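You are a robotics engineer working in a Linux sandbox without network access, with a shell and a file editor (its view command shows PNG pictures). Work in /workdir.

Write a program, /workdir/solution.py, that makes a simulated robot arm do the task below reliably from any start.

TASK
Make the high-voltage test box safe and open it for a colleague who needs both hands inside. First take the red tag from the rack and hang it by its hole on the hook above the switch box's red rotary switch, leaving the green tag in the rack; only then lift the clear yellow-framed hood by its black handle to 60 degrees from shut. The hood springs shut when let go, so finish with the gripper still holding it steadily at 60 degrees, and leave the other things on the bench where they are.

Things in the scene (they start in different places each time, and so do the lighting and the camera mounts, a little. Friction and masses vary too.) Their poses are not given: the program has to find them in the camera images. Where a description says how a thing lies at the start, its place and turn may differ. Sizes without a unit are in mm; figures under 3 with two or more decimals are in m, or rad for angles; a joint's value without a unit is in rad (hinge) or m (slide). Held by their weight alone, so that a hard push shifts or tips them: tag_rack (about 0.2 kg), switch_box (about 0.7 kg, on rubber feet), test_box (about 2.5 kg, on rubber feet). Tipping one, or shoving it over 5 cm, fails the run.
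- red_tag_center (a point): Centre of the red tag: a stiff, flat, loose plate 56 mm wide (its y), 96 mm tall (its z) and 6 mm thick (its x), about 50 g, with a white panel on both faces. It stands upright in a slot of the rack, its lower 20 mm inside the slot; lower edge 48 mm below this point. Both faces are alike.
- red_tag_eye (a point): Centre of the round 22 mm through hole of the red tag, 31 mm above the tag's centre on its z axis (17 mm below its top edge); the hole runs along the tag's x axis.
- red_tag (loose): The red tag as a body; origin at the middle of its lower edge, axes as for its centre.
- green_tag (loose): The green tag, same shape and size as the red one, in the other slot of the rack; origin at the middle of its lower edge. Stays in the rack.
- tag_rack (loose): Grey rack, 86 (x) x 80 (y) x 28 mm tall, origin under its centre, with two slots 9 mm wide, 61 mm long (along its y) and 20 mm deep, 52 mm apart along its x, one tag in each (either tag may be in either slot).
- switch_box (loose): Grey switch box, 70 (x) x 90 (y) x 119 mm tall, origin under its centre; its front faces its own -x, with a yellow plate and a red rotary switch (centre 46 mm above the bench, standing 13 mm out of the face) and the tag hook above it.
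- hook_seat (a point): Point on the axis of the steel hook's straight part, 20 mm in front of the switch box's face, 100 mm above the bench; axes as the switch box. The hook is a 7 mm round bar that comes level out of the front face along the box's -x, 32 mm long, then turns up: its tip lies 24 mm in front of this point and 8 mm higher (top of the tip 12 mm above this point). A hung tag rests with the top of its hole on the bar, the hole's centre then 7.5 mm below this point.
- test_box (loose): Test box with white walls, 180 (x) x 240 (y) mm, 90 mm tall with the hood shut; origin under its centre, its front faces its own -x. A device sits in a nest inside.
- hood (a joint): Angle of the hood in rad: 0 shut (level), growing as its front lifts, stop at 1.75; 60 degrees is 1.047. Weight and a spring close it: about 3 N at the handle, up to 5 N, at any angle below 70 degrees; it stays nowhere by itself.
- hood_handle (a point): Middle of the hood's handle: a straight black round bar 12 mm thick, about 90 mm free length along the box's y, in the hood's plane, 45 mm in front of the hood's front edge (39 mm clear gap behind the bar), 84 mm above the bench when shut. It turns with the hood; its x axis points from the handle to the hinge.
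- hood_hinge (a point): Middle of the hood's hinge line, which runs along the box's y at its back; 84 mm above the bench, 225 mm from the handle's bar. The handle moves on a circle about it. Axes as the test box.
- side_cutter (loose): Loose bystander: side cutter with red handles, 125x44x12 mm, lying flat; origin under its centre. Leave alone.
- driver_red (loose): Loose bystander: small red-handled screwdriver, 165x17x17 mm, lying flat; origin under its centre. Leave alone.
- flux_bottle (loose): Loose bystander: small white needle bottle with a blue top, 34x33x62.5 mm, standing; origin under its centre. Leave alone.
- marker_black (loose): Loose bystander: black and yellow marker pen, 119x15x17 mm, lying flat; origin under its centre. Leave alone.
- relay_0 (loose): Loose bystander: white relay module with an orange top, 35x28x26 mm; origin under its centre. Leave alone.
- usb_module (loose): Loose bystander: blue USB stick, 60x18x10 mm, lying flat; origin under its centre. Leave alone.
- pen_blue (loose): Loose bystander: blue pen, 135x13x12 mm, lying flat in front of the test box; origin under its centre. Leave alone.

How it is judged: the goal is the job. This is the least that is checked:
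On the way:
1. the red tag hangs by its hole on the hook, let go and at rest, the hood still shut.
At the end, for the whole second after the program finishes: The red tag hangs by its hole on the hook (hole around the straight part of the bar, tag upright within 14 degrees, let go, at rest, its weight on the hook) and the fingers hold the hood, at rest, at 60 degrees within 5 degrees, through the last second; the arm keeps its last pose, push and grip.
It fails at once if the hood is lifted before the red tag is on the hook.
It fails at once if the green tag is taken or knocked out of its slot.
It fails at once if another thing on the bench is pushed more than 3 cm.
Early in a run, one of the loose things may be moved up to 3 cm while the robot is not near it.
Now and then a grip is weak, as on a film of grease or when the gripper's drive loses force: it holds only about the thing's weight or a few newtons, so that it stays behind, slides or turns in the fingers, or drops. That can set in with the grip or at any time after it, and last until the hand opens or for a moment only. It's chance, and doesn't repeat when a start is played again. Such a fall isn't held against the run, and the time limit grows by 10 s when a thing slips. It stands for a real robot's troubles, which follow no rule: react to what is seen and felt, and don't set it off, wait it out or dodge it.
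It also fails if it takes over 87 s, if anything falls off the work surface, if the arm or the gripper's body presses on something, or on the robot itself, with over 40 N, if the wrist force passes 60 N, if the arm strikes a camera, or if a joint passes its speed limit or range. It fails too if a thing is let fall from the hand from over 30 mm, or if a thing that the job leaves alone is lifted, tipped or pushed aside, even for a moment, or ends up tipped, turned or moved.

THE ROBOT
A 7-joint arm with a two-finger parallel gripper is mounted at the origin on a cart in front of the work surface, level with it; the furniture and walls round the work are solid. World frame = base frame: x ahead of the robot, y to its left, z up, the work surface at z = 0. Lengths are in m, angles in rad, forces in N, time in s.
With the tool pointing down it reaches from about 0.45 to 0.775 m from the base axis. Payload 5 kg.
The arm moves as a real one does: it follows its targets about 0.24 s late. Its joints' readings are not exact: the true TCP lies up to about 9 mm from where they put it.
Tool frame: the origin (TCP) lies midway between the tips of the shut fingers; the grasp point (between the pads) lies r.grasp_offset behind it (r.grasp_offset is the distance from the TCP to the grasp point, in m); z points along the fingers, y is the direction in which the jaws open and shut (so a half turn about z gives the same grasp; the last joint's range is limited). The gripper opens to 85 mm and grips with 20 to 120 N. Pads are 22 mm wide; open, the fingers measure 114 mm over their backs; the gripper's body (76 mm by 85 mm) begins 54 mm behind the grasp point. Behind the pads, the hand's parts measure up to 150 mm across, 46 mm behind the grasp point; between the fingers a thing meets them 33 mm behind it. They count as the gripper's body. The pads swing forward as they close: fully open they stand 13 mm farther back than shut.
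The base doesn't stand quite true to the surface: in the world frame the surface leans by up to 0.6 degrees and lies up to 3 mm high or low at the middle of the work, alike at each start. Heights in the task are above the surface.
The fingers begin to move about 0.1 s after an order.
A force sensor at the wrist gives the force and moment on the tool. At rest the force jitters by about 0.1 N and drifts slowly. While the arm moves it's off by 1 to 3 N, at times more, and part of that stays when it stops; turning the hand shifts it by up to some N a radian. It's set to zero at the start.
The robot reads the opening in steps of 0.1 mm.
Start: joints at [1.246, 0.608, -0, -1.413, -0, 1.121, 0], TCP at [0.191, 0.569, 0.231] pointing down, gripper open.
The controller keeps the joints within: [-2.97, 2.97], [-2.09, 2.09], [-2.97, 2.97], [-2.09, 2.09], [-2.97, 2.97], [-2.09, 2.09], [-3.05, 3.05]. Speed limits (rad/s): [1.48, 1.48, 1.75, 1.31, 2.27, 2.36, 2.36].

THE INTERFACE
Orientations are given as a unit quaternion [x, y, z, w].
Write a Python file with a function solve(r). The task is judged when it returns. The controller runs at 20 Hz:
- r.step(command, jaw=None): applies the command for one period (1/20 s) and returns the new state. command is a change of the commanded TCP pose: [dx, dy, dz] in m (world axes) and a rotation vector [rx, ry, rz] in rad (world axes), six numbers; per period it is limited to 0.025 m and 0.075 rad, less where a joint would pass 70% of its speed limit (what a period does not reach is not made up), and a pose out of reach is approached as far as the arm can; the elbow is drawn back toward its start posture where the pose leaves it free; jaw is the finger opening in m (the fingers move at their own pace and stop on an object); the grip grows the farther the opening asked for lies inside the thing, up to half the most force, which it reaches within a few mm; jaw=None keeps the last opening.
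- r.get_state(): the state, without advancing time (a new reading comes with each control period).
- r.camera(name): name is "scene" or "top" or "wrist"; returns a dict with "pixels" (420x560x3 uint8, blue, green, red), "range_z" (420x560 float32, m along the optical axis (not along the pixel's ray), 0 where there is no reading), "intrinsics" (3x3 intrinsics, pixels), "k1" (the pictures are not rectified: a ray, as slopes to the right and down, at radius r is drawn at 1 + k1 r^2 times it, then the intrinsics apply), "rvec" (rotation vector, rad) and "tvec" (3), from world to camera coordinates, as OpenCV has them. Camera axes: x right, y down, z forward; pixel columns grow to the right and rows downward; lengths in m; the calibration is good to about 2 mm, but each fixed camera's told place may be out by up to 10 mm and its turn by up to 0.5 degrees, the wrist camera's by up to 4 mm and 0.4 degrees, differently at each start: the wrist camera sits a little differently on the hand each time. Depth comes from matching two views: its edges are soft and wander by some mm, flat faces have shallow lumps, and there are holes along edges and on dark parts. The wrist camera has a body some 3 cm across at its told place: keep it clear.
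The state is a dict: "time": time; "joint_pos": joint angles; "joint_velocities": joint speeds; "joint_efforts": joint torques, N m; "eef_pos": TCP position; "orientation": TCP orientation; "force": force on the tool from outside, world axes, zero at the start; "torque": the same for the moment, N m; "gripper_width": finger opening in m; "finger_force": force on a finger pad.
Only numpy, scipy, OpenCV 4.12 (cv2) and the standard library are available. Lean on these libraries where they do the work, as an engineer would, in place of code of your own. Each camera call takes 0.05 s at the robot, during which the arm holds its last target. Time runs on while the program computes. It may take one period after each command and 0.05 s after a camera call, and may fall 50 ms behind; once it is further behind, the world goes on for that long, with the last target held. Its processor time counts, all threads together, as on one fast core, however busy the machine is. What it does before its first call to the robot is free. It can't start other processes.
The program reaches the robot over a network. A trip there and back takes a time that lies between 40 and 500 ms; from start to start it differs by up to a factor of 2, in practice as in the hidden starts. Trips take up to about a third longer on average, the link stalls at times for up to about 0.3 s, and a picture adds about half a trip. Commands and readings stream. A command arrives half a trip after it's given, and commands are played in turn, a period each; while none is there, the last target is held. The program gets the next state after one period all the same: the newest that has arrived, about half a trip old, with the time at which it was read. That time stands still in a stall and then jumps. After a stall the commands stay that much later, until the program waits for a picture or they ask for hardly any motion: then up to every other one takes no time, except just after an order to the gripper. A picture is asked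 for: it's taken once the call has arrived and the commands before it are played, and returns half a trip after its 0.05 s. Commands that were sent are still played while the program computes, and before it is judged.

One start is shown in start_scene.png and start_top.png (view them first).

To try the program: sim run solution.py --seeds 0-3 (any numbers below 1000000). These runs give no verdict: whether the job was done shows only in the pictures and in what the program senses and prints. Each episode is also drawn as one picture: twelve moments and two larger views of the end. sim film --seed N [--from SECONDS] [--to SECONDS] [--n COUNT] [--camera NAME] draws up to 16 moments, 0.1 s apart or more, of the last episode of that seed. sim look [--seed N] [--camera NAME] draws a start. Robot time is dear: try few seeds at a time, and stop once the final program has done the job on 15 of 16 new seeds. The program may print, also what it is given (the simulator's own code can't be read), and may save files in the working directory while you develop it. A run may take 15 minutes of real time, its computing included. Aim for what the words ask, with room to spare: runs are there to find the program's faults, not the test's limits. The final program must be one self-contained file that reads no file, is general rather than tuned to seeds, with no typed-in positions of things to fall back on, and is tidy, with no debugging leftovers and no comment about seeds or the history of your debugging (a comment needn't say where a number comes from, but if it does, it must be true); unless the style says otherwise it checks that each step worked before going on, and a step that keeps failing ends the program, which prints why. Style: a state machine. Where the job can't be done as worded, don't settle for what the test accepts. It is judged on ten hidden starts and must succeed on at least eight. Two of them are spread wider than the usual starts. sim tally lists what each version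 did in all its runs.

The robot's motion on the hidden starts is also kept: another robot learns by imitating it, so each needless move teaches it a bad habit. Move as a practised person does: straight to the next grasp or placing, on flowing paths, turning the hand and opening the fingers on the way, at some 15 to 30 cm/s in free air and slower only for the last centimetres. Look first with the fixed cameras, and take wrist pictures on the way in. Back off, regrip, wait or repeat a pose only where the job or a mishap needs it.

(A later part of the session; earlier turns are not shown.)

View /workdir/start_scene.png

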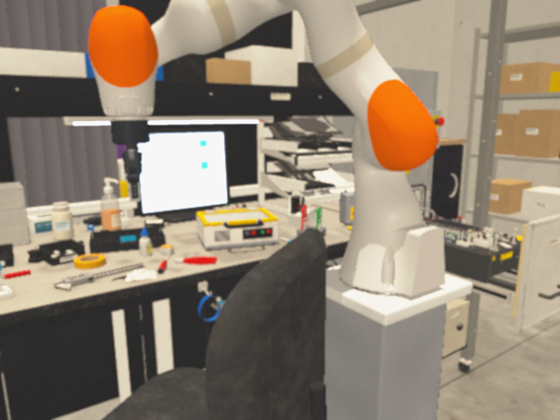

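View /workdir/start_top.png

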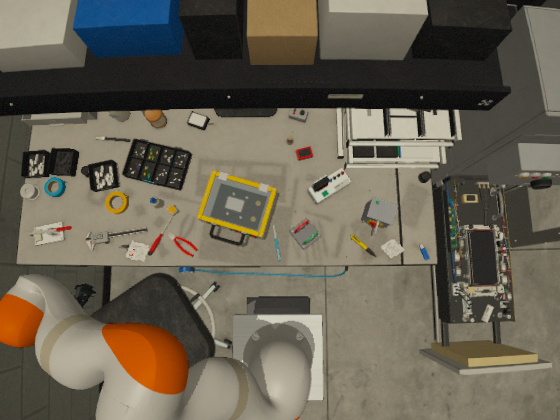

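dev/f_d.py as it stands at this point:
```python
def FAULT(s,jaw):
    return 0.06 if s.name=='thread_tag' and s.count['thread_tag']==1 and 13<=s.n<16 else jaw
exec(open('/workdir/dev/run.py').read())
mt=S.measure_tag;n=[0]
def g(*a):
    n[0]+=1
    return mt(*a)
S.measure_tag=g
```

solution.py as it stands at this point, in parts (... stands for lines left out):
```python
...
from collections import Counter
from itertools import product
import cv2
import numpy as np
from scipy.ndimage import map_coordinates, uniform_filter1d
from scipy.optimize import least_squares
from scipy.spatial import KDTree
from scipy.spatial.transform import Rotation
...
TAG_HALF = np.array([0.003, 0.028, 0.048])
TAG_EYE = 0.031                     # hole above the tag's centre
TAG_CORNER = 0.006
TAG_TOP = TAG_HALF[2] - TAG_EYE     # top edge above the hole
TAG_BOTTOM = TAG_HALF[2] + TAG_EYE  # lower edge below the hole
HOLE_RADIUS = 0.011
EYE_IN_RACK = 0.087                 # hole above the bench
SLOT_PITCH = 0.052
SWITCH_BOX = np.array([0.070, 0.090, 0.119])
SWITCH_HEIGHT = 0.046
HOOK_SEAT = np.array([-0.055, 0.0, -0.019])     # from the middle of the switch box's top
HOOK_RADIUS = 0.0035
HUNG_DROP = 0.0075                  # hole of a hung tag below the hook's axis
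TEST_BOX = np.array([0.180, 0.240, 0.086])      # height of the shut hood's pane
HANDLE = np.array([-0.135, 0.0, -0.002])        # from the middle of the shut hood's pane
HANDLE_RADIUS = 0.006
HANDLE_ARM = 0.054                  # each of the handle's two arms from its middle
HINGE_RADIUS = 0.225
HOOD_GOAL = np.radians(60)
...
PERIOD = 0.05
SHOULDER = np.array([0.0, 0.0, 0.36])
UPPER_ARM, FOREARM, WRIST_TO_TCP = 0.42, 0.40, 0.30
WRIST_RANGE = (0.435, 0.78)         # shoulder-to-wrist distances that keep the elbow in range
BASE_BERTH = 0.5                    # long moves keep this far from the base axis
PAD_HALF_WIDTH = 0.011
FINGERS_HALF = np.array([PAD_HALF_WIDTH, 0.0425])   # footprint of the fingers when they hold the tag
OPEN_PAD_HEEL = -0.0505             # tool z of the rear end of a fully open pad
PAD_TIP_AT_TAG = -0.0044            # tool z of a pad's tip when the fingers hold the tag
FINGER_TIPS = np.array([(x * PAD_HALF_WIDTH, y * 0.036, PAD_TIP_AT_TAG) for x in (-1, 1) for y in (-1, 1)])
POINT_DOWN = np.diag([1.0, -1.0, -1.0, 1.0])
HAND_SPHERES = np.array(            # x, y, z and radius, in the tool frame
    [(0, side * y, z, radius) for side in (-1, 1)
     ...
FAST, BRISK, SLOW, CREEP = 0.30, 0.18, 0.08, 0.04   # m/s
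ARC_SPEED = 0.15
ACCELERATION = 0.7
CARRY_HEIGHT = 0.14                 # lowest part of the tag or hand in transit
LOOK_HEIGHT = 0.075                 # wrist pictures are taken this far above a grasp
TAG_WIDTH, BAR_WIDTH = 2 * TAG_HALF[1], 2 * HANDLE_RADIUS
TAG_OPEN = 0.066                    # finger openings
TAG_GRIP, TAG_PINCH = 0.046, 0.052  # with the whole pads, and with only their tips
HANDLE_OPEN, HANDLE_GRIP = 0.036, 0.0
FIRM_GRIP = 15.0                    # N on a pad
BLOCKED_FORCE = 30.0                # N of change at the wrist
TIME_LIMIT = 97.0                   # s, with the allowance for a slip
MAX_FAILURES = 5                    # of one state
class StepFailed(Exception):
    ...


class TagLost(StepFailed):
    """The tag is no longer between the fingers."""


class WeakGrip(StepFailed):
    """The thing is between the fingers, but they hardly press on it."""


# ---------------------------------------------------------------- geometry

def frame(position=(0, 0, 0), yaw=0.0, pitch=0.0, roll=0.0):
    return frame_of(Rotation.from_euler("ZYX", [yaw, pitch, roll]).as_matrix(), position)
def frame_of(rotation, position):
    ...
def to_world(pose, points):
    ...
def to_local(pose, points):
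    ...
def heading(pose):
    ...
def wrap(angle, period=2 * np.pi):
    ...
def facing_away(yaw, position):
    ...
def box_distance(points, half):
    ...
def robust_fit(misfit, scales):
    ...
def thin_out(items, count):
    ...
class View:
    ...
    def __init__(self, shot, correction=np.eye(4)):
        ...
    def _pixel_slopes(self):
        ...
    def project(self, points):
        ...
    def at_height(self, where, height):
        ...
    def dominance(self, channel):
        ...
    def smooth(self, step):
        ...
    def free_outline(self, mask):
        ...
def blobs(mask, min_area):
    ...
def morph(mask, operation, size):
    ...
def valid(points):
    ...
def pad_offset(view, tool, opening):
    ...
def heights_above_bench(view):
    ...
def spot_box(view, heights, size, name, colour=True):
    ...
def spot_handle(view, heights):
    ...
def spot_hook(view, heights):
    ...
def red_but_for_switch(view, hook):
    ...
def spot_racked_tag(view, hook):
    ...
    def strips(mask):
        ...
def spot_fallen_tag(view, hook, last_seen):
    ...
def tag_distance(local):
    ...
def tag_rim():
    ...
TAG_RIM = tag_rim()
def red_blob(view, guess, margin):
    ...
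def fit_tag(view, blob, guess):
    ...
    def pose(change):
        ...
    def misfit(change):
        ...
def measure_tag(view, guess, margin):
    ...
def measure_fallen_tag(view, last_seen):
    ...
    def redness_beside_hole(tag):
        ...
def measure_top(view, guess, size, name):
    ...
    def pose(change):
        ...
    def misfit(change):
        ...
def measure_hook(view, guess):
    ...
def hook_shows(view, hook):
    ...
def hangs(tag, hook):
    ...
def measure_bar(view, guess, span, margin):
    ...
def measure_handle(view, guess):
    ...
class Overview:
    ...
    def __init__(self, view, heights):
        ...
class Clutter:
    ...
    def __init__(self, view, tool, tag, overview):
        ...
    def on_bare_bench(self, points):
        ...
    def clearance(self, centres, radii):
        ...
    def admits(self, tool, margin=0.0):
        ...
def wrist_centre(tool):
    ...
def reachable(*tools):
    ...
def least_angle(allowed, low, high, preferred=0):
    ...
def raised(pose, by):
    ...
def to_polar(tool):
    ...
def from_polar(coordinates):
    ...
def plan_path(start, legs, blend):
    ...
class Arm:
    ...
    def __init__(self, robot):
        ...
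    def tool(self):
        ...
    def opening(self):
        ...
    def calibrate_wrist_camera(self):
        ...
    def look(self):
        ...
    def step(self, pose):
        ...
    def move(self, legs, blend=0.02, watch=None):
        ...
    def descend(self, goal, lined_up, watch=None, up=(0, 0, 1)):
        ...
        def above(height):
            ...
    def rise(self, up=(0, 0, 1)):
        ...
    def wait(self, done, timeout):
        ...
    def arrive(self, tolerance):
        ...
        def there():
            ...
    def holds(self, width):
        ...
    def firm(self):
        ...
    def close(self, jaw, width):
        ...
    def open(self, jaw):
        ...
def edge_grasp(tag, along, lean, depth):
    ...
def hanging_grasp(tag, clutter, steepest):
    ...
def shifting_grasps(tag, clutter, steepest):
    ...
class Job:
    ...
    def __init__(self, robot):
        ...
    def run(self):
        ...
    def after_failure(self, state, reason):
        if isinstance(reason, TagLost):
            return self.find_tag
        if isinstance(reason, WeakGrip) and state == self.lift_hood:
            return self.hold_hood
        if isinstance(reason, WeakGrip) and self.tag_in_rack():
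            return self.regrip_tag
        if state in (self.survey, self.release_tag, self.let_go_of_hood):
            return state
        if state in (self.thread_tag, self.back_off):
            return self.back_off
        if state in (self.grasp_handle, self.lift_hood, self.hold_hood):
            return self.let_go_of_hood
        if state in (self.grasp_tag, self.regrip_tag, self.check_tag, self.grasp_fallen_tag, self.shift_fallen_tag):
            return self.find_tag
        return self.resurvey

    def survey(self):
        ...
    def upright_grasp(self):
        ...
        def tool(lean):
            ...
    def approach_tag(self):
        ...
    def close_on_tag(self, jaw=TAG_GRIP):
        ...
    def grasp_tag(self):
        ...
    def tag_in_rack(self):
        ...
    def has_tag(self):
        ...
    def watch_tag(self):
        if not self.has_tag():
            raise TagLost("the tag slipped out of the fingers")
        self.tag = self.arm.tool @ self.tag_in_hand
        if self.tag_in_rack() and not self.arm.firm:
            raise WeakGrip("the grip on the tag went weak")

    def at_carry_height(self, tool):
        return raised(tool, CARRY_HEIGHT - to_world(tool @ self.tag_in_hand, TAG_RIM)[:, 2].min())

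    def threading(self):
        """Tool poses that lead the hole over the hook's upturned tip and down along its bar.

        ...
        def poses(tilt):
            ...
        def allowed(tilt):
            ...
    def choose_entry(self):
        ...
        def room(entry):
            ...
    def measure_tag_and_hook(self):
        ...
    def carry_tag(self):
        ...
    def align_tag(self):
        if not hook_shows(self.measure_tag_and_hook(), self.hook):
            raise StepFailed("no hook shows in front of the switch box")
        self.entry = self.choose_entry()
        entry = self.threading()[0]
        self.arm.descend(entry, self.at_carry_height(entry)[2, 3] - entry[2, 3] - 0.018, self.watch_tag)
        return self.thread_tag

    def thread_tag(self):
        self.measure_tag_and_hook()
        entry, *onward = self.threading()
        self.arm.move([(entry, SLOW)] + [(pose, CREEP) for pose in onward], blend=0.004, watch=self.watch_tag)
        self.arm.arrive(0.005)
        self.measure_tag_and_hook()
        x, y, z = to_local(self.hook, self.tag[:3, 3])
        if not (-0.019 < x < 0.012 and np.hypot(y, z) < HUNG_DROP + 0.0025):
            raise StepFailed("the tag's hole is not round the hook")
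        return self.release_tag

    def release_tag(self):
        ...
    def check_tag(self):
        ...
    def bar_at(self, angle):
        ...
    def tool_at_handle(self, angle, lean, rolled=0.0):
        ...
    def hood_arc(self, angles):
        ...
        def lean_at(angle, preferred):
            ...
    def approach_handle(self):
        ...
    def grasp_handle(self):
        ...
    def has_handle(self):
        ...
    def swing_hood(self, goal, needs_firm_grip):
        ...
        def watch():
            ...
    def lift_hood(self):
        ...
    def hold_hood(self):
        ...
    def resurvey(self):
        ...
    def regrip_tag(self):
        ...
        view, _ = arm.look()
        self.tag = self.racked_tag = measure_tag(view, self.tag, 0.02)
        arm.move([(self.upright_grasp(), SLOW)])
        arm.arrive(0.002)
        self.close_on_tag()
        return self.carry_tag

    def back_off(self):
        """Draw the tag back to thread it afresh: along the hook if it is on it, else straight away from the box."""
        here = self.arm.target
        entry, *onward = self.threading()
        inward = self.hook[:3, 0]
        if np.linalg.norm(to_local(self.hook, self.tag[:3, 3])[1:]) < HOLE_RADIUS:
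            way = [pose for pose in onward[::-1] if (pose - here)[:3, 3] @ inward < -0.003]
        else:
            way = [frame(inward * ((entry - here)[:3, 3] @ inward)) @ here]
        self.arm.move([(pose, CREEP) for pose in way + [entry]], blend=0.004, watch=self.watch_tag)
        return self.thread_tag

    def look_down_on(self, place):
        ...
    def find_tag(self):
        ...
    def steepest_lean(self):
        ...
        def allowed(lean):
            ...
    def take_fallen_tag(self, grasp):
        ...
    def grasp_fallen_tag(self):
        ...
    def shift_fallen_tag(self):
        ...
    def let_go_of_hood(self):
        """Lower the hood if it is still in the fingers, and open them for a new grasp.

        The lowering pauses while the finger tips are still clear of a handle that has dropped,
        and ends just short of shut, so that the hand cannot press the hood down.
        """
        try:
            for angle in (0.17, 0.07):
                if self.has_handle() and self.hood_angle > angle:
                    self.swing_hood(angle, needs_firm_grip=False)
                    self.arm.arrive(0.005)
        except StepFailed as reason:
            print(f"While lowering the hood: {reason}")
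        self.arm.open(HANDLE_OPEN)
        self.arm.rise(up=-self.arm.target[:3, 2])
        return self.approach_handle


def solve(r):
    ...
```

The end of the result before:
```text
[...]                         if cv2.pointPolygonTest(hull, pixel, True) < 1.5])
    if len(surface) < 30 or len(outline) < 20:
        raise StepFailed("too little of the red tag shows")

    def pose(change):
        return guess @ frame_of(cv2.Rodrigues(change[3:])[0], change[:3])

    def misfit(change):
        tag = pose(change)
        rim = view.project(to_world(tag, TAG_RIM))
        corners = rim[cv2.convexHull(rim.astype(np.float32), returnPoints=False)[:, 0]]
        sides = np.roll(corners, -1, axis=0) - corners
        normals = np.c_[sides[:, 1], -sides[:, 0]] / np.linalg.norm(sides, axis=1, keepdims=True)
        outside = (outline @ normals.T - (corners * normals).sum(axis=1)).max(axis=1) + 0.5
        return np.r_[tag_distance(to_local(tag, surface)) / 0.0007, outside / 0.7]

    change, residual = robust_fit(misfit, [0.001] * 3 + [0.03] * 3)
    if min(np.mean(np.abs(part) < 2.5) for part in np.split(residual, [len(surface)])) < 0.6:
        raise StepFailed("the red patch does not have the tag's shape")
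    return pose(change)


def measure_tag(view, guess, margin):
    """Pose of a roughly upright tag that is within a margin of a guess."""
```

```bash
cd /workdir; python3 - <<'E'
exec(open('dev/ed.py').read())
rep('''    """The thing is between the fingers, but they hardly press on it."""''','''    """The thing is between the fingers, but they hardly press on it, or did not for a moment."""''')
rep("    def at_carry_height(",'''    def close_watch(self):
        """Near the hook a change of grip means that the tag may have shifted and must be measured again."""
        was_firm = self.arm.firm

        def watch():
            self.watch_tag()
            if self.arm.firm != was_firm:
                raise WeakGrip("the grip on the tag changed")

        return watch

    def at_carry_height(''')
rep("entry[2, 3] - 0.018, self.watch_tag)","entry[2, 3] - 0.018, self.close_watch())")
between("    def thread_tag(self):","        self.arm.arrive(0.005)\n        self.measure_tag_and_hook()",'''    def hole_on_hook(self):
        x, y, z = to_local(self.hook, self.tag[:3, 3])
        return x > -0.030 and np.hypot(y, z) < HOLE_RADIUS

    def way_left(self, poses, direction):
        """Those of some tool poses that lie ahead of the hand, going toward (1) or away from (-1) the box."""
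        return [pose for pose in poses if direction * (pose - self.arm.target)[:3, 3] @ self.hook[:3, 0] > 0.002]

    def thread_tag(self):
        self.measure_tag_and_hook()
        entry, *onward, seat = self.threading()
        if self.hole_on_hook():
            legs = [(pose, CREEP) for pose in self.way_left(onward, 1)]
        elif to_local(self.hook, self.tag[:3, 3])[0] < -0.030:
            legs = [(entry, SLOW)] + [(pose, CREEP) for pose in onward]
        else:
            raise StepFailed("the tag's hole has missed the hook")
        self.arm.move(legs + [(seat, CREEP)], blend=0.004, watch=self.close_watch())
''')
rep("""        x, y, z = to_local(self.hook, self.tag[:3, 3])
        if not (-0.019 < x < 0.012 and np.hypot(y, z) < HUNG_DROP + 0.0025):
""","""        if not (self.hole_on_hook() and -0.019 < to_local(self.hook, self.tag[:3, 3])[0] < 0.012):
""")
rep("""        if np.linalg.norm(to_local(self.hook, self.tag[:3, 3])[1:]) < HOLE_RADIUS:
            way = [pose for pose in onward[::-1] if (pose - here)[:3, 3] @ inward < -0.003]
""","""        if self.hole_on_hook():
            way = self.way_left(onward[::-1], -1)
""")
rep("""        if isinstance(reason, WeakGrip) and self.tag_in_rack():""","""        if isinstance(reason, WeakGrip) and state == self.align_tag:
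            return self.align_tag
        if isinstance(reason, WeakGrip) and state == self.thread_tag:
            return self.remeasure_tag
        if isinstance(reason, WeakGrip) and self.tag_in_rack():""")
rep("if state in (self.thread_tag, self.back_off):","if state in (self.thread_tag, self.remeasure_tag, self.back_off):")
rep("    def back_off(self):",'''    def remeasure_tag(self):
        """Stop where the hand is, rather than run on to its target, before threading starts over with a picture."""
        self.arm.move([(self.arm.tool, SLOW)], watch=self.watch_tag)
        self.arm.arrive(0.002)
        return self.thread_tag

    def back_off(self):''')
rep("""        self.arm.descend(entry, self.at_carry_height(entry)[2, 3] - entry[2, 3] - 0.018, self.close_watch())
""","""        above = min(self.at_carry_height(entry)[2, 3] - 0.018, self.arm.target[2, 3]) - entry[2, 3]
        self.arm.descend(entry, max(above, 0.012), self.close_watch())
""")
save()
E
cat > dev/f_d.py <<'E'
def FAULT(s,jaw):
    return 0.0565 if s.name=='thread_tag' and s.count['thread_tag']==1 and 13<=s.n<16 else jaw
exec(open('/workdir/dev/run.py').read())
E
cd dev; python3 t8.py; cd ..; sim run dev/f_d.py --seeds 13-14 | grep -v -E "drawn|survey|approach"; awk 'length>120' solution.py
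```

```text
0 [435.  623.1 480.5  38.3  14.8  27.9  12.9] [521.6 753.6 599.2 128.3  15.   55.   15.2]
seed 13: ran (25.32 s, 0.06 s of it while the program computed)
  peaks (forces smoothed over 0.04 s; joint_speed as a share of its limit): {'wrist_N': 49.06, 'joint_speed': 0.43}
  printed:
      5.9 grasp_tag dF[ 1.4  3.8 14.5] w54.9 ff60 q4 -1.80
      6.2 carry_tag dF[ 3.6  3.1 16.6] w55.7 ff14 q4 -1.80
    6.2 s, carry_tag failed: the grip on the tag went weak
      7.4 regrip_tag dF[ 0.5  1.9 21.8] w55.0 ff60 q4 -1.80
      9.0 carry_tag dF[ 2.   2.5 15.1] w54.9 ff63 q4 -1.80
     10.2 align_tag dF[1.6 0.9 2.3] w54.9 ff63 q4 -1.51
     11.4 thread_tag dF[0.9 0.8 0.6] w56.5 ff0 q4 -1.52 rel[-16.2   0.    3.6   0.    0.   -0. ] hook[ 536.5 -321.1   99.1  -38.1]
    11.4 s, thread_tag failed: the grip on the tag changed
     13.2 thread_tag dF[0.3 0.5 0.5] w54.4 ff63 q4 -1.47 rel[-5.2 -0.1 -5.1 -0.4  0.4  0.5] hook[ 537.3 -321.3   99.   -38. ]
     14.2 release_tag dF[0.6 1.6 0.9] w66.0 ff0 q4 -1.49
     14.4 check_tag  rel[-3.8  0.1 -8.4  0.2 -0.6 -0.2] hook[ 537.3 -321.9   98.9  -38.1]
     18.7 grasp_handle dF[3.4 1.7 1.4] w10.2 ff58 q4 -1.95
     20.7 lift_hood dF[16.3  3.5  7.6] w10.0 ff58 q4 -1.95
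     21.9 hold_hood dF[2.7 2.4 5.9] w10.0 ff59 q4 -1.76
    Done: the red tag is on the hook, the hood held at 59.7 degrees.
    end w 0.009951 ff 59 [-11.4  -0.8   6.6] 60.0
    saved 32
seed 14: ran (23.12 s, 0.06 s of it while the program computed)
  peaks (forces smoothed over 0.04 s; joint_speed as a share of its limit): {'wrist_N': 18.0, 'joint_speed': 0.36}
  printed:
      5.5 grasp_tag dF[ 1.1  1.6 30.9] w55.0 ff58 q4 -1.87
      7.5 carry_tag dF[ 3.   2.1 18.6] w54.9 ff63 q4 -1.86
      8.7 align_tag dF[1.4 1.9 1.6] w55.7 ff16 q4 -1.60
      9.7 thread_tag dF[0.7 1.  1.1] w56.5 ff0 q4 -1.61 rel[-22.3  -0.    6.3   0.    0.   -0. ] hook[ 399.4 -453.8   97.1  -20.5]
    9.7 s, thread_tag failed: the grip on the tag changed
     11.6 thread_tag dF[0.9 1.  0.7] w51.8 ff62 q4 -1.55 rel[-5.8  0.1 -3.2 -1.1 -0.2  0.3] hook[ 400.5 -454.1   97.2  -19.6]
     12.5 release_tag dF[3.1 1.6 5.2] w66.0 ff0 q4 -1.50
     12.7 check_tag  rel[-5.2  1.3 -8.4 -1.6  2.4 -1.6] hook[ 399.1 -459.9   97.2  -16.2]
     17.1 grasp_handle dF[2.7 1.9 1.9] w10.2 ff58 q4 -1.97
     19.0 lift_hood dF[17.4  6.2  8.6] w10.0 ff59 q4 -1.97
     20.2 hold_hood dF[7.6 1.3 9.6] w10.0 ff58 q4 -1.78
    Done: the red tag is on the hook, the hood held at 59.8 degrees.
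    end w 0.009951 ff 58 [-6.7 -6.1  1.8] 60.0
    saved 31
2 run
```

```bash
cd /workdir; python3 - <<'E'
import re,ast
s=open('solution.py').read();t=ast.parse(s)
names=[n.name for n in ast.walk(t) if isinstance(n,(ast.FunctionDef,ast.ClassDef))]+[x.id for n in t.body if isinstance(n,ast.Assign) for g in n.targets for x in ast.walk(g) if isinstance(x,ast.Name)]
print('unused:',[n for n in set(names) if len(re.findall(r'\b'+n+r'\b',s))<2], len(s.splitlines()))
E
sed -n '/^class Job/,/def threading/p' solution.py; sim run solution.py --seeds 200-215 > dev/o2.txt; cat dev/o2.txt | grep -v -E "printed"; sim tally | tail -4
```

```text
unused: ['solve'] 1275
class Job:
    """Each state is a method that does one step, checks it and returns the next state.

    A state that fails hands over to the one that `after_failure` names.
    """

    def __init__(self, robot):
        self.arm = Arm(robot)
        self.tag = self.hook = self.handle = None   # frames in the world
        self.racked_tag = None                      # where the tag stood in the rack
        self.green_offset = None                    # the green tag's place along the racked tag's x
        self.entry = (0.040, 0.0)                   # the tag's distance from the seat, and yaw, before threading
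        self.tag_in_hand = None                     # the tag's frame in tool coordinates
        self.overview = self.clutter = None
        self.tag_hung = False
        self.hood_angle = 0.0                       # where the hand is along the handle's arc
        self.bar_slide = 0.0                        # how far the bar has slipped toward the finger tips
        self.measured_angle = 0.0

    def run(self):
        failures = Counter()
        state = self.survey
        while state:
            if self.arm.state["time"] > TIME_LIMIT:
                print(f"Giving up at {state.__name__}: out of time")
                return
            try:
                state = state()
            except StepFailed as reason:
                failures[state] += 1
                print(f"{self.arm.state['time']:.1f} s, {state.__name__} failed: {reason}")
                if failures[state] >= MAX_FAILURES:
                    print(f"Giving up: {state.__name__} failed {MAX_FAILURES} times")
                    return
                state = self.after_failure(state, reason)
        print(f"Done: the red tag is on the hook, the hood held at {np.degrees(self.measured_angle):.1f} degrees.")

    def after_failure(self, state, reason):
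        if isinstance(reason, TagLost):
            return self.find_tag
        if isinstance(reason, WeakGrip) and state == self.lift_hood:
            return self.hold_hood
        if isinstance(reason, WeakGrip) and state == self.align_tag:
            return self.align_tag
        if isinstance(reason, WeakGrip) and state == self.thread_tag:
            return self.remeasure_tag
        if isinstance(reason, WeakGrip) and self.tag_in_rack():
            return self.regrip_tag
        if state in (self.survey, self.release_tag, self.let_go_of_hood):
            return state
        if state in (self.thread_tag, self.remeasure_tag, self.back_off):
            return self.back_off
        if state in (self.grasp_handle, self.lift_hood, self.hold_hood):
            return self.let_go_of_hood
        if state in (self.grasp_tag, self.regrip_tag, self.check_tag, self.grasp_fallen_tag, self.shift_fallen_tag):
            return self.find_tag
        return self.resurvey

    def survey(self):
        view = View(self.arm.robot.camera("top"))
        heights = heights_above_bench(view)
        self.hook = spot_hook(view, heights)
        self.racked_tag, self.green_offset = spot_racked_tag(view, self.hook)
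        self.tag = self.racked_tag
        self.handle = spot_handle(view, heights)
        self.overview = Overview(view, heights)
        self.arm.calibrate_wrist_camera()
        return self.approach_tag

    # -- the tag

    def upright_grasp(self):
        """Tool pose that takes the standing tag by its two edges, leaning only as reach demands."""
        def tool(lean):
            grasp = frame(to_world(self.tag, [0, 0, -0.002]), heading(self.tag), lean)
            return grasp @ self.arm.grasp_to_tcp

        return tool(least_angle(lambda lean: reachable(tool(lean)), -20, 25))

    def approach_tag(self):
        above = raised(self.upright_grasp(), LOOK_HEIGHT)
        self.arm.jaw = TAG_OPEN
        self.arm.move([(raised(above, 0.04), FAST), (above, BRISK)], blend=0.06)
        view, _ = self.arm.look()
        self.tag = self.racked_tag = measure_tag(view, self.tag, 0.06)
        return self.grasp_tag

    def close_on_tag(self, jaw=TAG_GRIP):
        self.tag_in_hand = np.linalg.inv(self.arm.target) @ self.tag
        self.arm.close(jaw, TAG_WIDTH)

    def grasp_tag(self):
        self.arm.descend(self.upright_grasp(), 0.05)
        self.arm.arrive(0.003)
        self.close_on_tag()
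        return self.carry_tag if self.tag_in_rack() else self.back_off

    def tag_in_rack(self):
        return np.linalg.norm(self.tag[:3, 3] - self.racked_tag[:3, 3]) < 0.008

    def has_tag(self):
        pressed = self.arm.opening > TAG_WIDTH - 0.002 or self.arm.state["finger_force"] > 2
        return self.arm.jaw in (TAG_GRIP, TAG_PINCH) and pressed

    def watch_tag(self):
        if not self.has_tag():
            raise TagLost("the tag slipped out of the fingers")
        self.tag = self.arm.tool @ self.tag_in_hand
        if self.tag_in_rack() and not self.arm.firm:
            raise WeakGrip("the grip on the tag went weak")

    def close_watch(self):
        """Near the hook a change of grip means that the tag may have shifted and must be measured again."""
        was_firm = self.arm.firm

        def watch():
            self.watch_tag()
            if self.arm.firm != was_firm:
                raise WeakGrip("the grip on the tag changed")

        return watch

    def at_carry_height(self, tool):
        return raised(tool, CARRY_HEIGHT - to_world(tool @ self.tag_in_hand, TAG_RIM)[:, 2].min())

    def threading(self):
seed 200: ran (21.33 s)
  peaks (forces smoothed over 0.04 s; joint_speed as a share of its limit): {'wrist_N': 19.51, 'joint_speed': 0.35}
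    Done: the red tag is on the hook, the hood held at 59.8 degrees.
seed 201: ran (20.98 s)
  peaks (forces smoothed over 0.04 s; joint_speed as a share of its limit): {'wrist_N': 22.42, 'joint_speed': 0.33}
    Done: the red tag is on the hook, the hood held at 59.8 degrees.
seed 202: ran (21.12 s)
  peaks (forces smoothed over 0.04 s; joint_speed as a share of its limit): {'wrist_N': 17.95, 'joint_speed': 0.35}
    Done: the red tag is on the hook, the hood held at 59.8 degrees.
seed 203: ran (20.43 s)
  peaks (forces smoothed over 0.04 s; joint_speed as a share of its limit): {'wrist_N': 20.06, 'joint_speed': 0.37}
    Done: the red tag is on the hook, the hood held at 59.8 degrees.
seed 204: ran (20.6 s, 0.05 s of it while the program computed)
  peaks (forces smoothed over 0.04 s; joint_speed as a share of its limit): {'wrist_N': 20.07, 'joint_speed': 0.5}
    Done: the red tag is on the hook, the hood held at 59.8 degrees.
seed 205: ran (20.01 s, 0.05 s of it while the program computed)
  peaks (forces smoothed over 0.04 s; joint_speed as a share of its limit): {'wrist_N': 15.38, 'joint_speed': 0.39}
    Done: the red tag is on the hook, the hood held at 59.8 degrees.
seed 206: ran (20.28 s, 0.06 s of it while the program computed)
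  peaks (forces smoothed over 0.04 s; joint_speed as a share of its limit): {'wrist_N': 17.24, 'joint_speed': 0.38}
    Done: the red tag is on the hook, the hood held at 59.9 degrees.
seed 207: ran (20.94 s, 0.06 s of it while the program computed)
  peaks (forces smoothed over 0.04 s; joint_speed as a share of its limit): {'wrist_N': 17.97, 'joint_speed': 0.36}
    Done: the red tag is on the hook, the hood held at 59.8 degrees.
seed 208: ran (20.41 s, 0.05 s of it while the program computed)
  peaks (forces smoothed over 0.04 s; joint_speed as a share of its limit): {'wrist_N': 19.32, 'joint_speed': 0.35}
    Done: the red tag is on the hook, the hood held at 59.8 degrees.
seed 209: ran (20.14 s)
  peaks (forces smoothed over 0.04 s; joint_speed as a share of its limit): {'wrist_N': 18.32, 'joint_speed': 0.39}
    Done: the red tag is on the hook, the hood held at 59.8 degrees.
seed 210: ran (20.81 s, 0.05 s of it while the program computed)
  peaks (forces smoothed over 0.04 s; joint_speed as a share of its limit): {'wrist_N': 19.42, 'joint_speed': 0.35}
    Done: the red tag is on the hook, the hood held at 59.7 degrees.
seed 211: ran (20.97 s, 0.05 s of it while the program computed)
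  peaks (forces smoothed over 0.04 s; joint_speed as a share of its limit): {'wrist_N': 19.8, 'joint_speed': 0.47}
    Done: the red tag is on the hook, the hood held at 59.8 degrees.
seed 212: ran (21.15 s)
  peaks (forces smoothed over 0.04 s; joint_speed as a share of its limit): {'wrist_N': 17.5, 'joint_speed': 0.39}
    Done: the red tag is on the hook, the hood held at 59.8 degrees.
seed 213: ran (21.16 s)
  peaks (forces smoothed over 0.04 s; joint_speed as a share of its limit): {'wrist_N': 15.47, 'joint_speed': 0.37}
    Done: the red tag is on the hook, the hood held at 59.8 degrees.
seed 214: ran (20.39 s, 0.06 s of it while the program computed)
  peaks (forces smoothed over 0.04 s; joint_speed as a share of its limit): {'wrist_N': 21.1, 'joint_speed': 0.34}
    Done: the red tag is on the hook, the hood held at 59.9 degrees.
seed 215: ran (21.78 s, 0.11 s of it while the program computed)
  peaks (forces smoothed over 0.04 s; joint_speed as a share of its limit): {'wrist_N': 20.22, 'joint_speed': 0.51}
    Done: the red tag is on the hook, the hood held at 59.8 degrees.
seed 200 drawn, picture: /workdir/pics/film_69_200.png
seed 201 drawn, picture: /workdir/pics/film_69_201.png
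seed 202 drawn, picture: /workdir/pics/film_69_202.png
seed 203 drawn, picture: /workdir/pics/film_69_203.png
seed 204 drawn, picture: /workdir/pics/film_69_204.png
seed 205 drawn, picture: /workdir/pics/film_69_205.png
seed 206 drawn, picture: /workdir/pics/film_69_206.png
seed 207 drawn, picture: /workdir/pics/film_69_207.png
seed 208 drawn, picture: /workdir/pics/film_69_208.png
seed 209 drawn, picture: /workdir/pics/film_69_209.png
seed 210 drawn, picture: /workdir/pics/film_69_210.png
seed 211 drawn, picture: /workdir/pics/film_69_211.png
seed 212 drawn, picture: /workdir/pics/film_69_212.png
seed 213 drawn, picture: /workdir/pics/film_69_213.png
seed 214 drawn, picture: /workdir/pics/film_69_214.png
seed 215 drawn, picture: /workdir/pics/film_69_215.png
16 run
version 9, dev/f_c.py: 1 runs, on seeds 14; peak wrist force 18 N, highest fall 0 mm, largest shift of a thing to be left alone 0 mm
version 10, dev/f_d.py: 1 runs, on seeds 13; peak wrist force 61 N, highest fall 5 mm, largest shift of a thing to be left alone 0 mm
version 11, dev/f_d.py: 2 runs, on seeds 13-14; peak wrist force 49 N, highest fall 6 mm, largest shift of a thing to be left alone 0 mm
version 12, solution.py as it stands: 16 runs, on seeds 200-215; peak wrist force 22 N, highest fall 2 mm, largest shift of a thing to be left alone 0 mm
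```

```bash
cd /workdir; python3 - <<'E'
import cv2,numpy as np,ast,collections
ims=[]
for s in range(200,216):
    im=cv2.imread(f'pics/film_69_{s}.png');a=cv2.resize(im[675+170:675+290,600+200:600+470],None,fx=1.8,fy=1.8,interpolation=cv2.INTER_CUBIC);b=cv2.resize(im[675:,:600],(288,216));c=np.hstack([b,a[:216]]);cv2.putText(c,str(s),(5,20),0,.7,(0,255,255),2);ims.append(c)
cv2.imwrite('dev/all.png',np.vstack([np.hstack(ims[i:i+2]) for i in range(0,16,2)]))
t=ast.parse(open('solution.py').read());print([k for k,v in collections.Counter(n.name for n in ast.walk(t) if isinstance(n,ast.FunctionDef)).items() if v>1])
E
wc -l solution.py; grep -n -i -E "seed|debug|open\(" solution.py | grep -v "arm.open\|def open"; sim tally
```

View /workdir/dev/all.png

```text
['__init__', 'pose', 'misfit', 'tool', 'watch', 'allowed']
1275 solution.py
version 1, dev/grab.py: 12 runs, on seeds 0-11; peak wrist force 0 N, highest fall 0 mm, largest shift of a thing to be left alone 0 mm
version 2, dev/ex.py: 3 runs, on seeds 0,4,6; peak wrist force 1 N, highest fall 0 mm, largest shift of a thing to be left alone 0 mm
version 3, dev/run.py: 6 runs, on seeds 0-5; peak wrist force 50 N, highest fall 1 mm, largest shift of a thing to be left alone 0 mm
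version 4, dev/run.py: 4 runs, on seeds 6-9; peak wrist force 24 N, highest fall 1 mm, largest shift of a thing to be left alone 0 mm
version 5, dev/f_a.py: 2 runs, on seeds 10-11; peak wrist force 60 N, highest fall 78 mm, largest shift of a thing to be left alone 14 mm
version 6, dev/f_b.py: 4 runs, on seeds 12-13; peak wrist force 60 N, highest fall 99 mm, largest shift of a thing to be left alone 11 mm
version 7, dev/f_a.py: 10 runs, on seeds 2-5; peak wrist force 31 N, highest fall 81 mm, largest shift of a thing to be left alone 13 mm
version 8, dev/run.py: 8 runs, on seeds 100-107; peak wrist force 22 N, highest fall 2 mm, largest shift of a thing to be left alone 0 mm
version 9, dev/f_c.py: 1 runs, on seeds 14; peak wrist force 18 N, highest fall 0 mm, largest shift of a thing to be left alone 0 mm
version 10, dev/f_d.py: 1 runs, on seeds 13; peak wrist force 61 N, highest fall 5 mm, largest shift of a thing to be left alone 0 mm
version 11, dev/f_d.py: 2 runs, on seeds 13-14; peak wrist force 49 N, highest fall 6 mm, largest shift of a thing to be left alone 0 mm
version 12, solution.py as it stands: 16 runs, on seeds 200-215; peak wrist force 22 N, highest fall 2 mm, largest shift of a thing to be left alone 0 mm
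```

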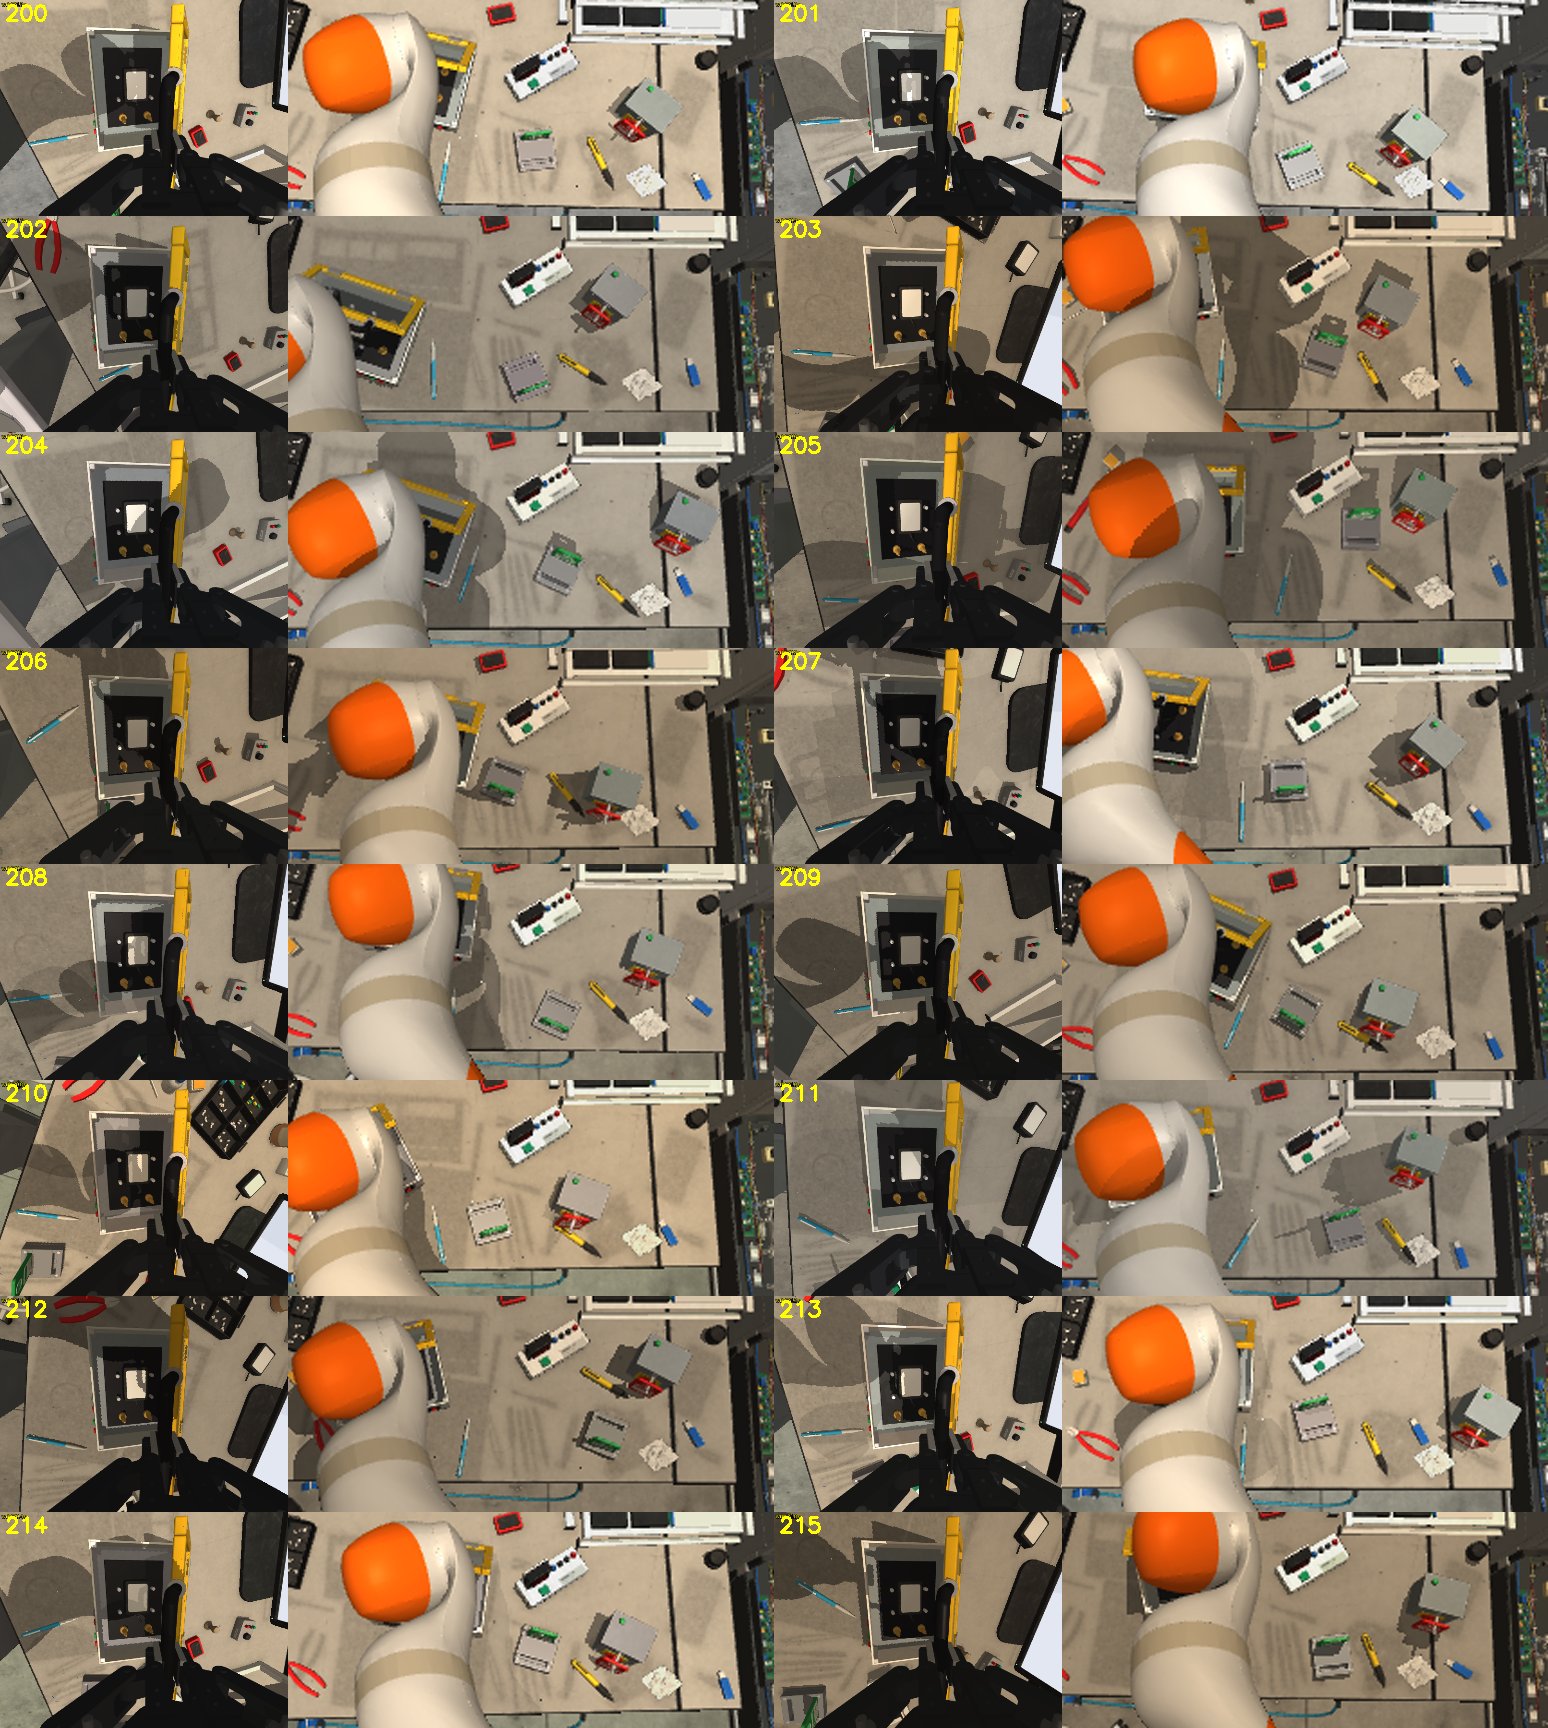

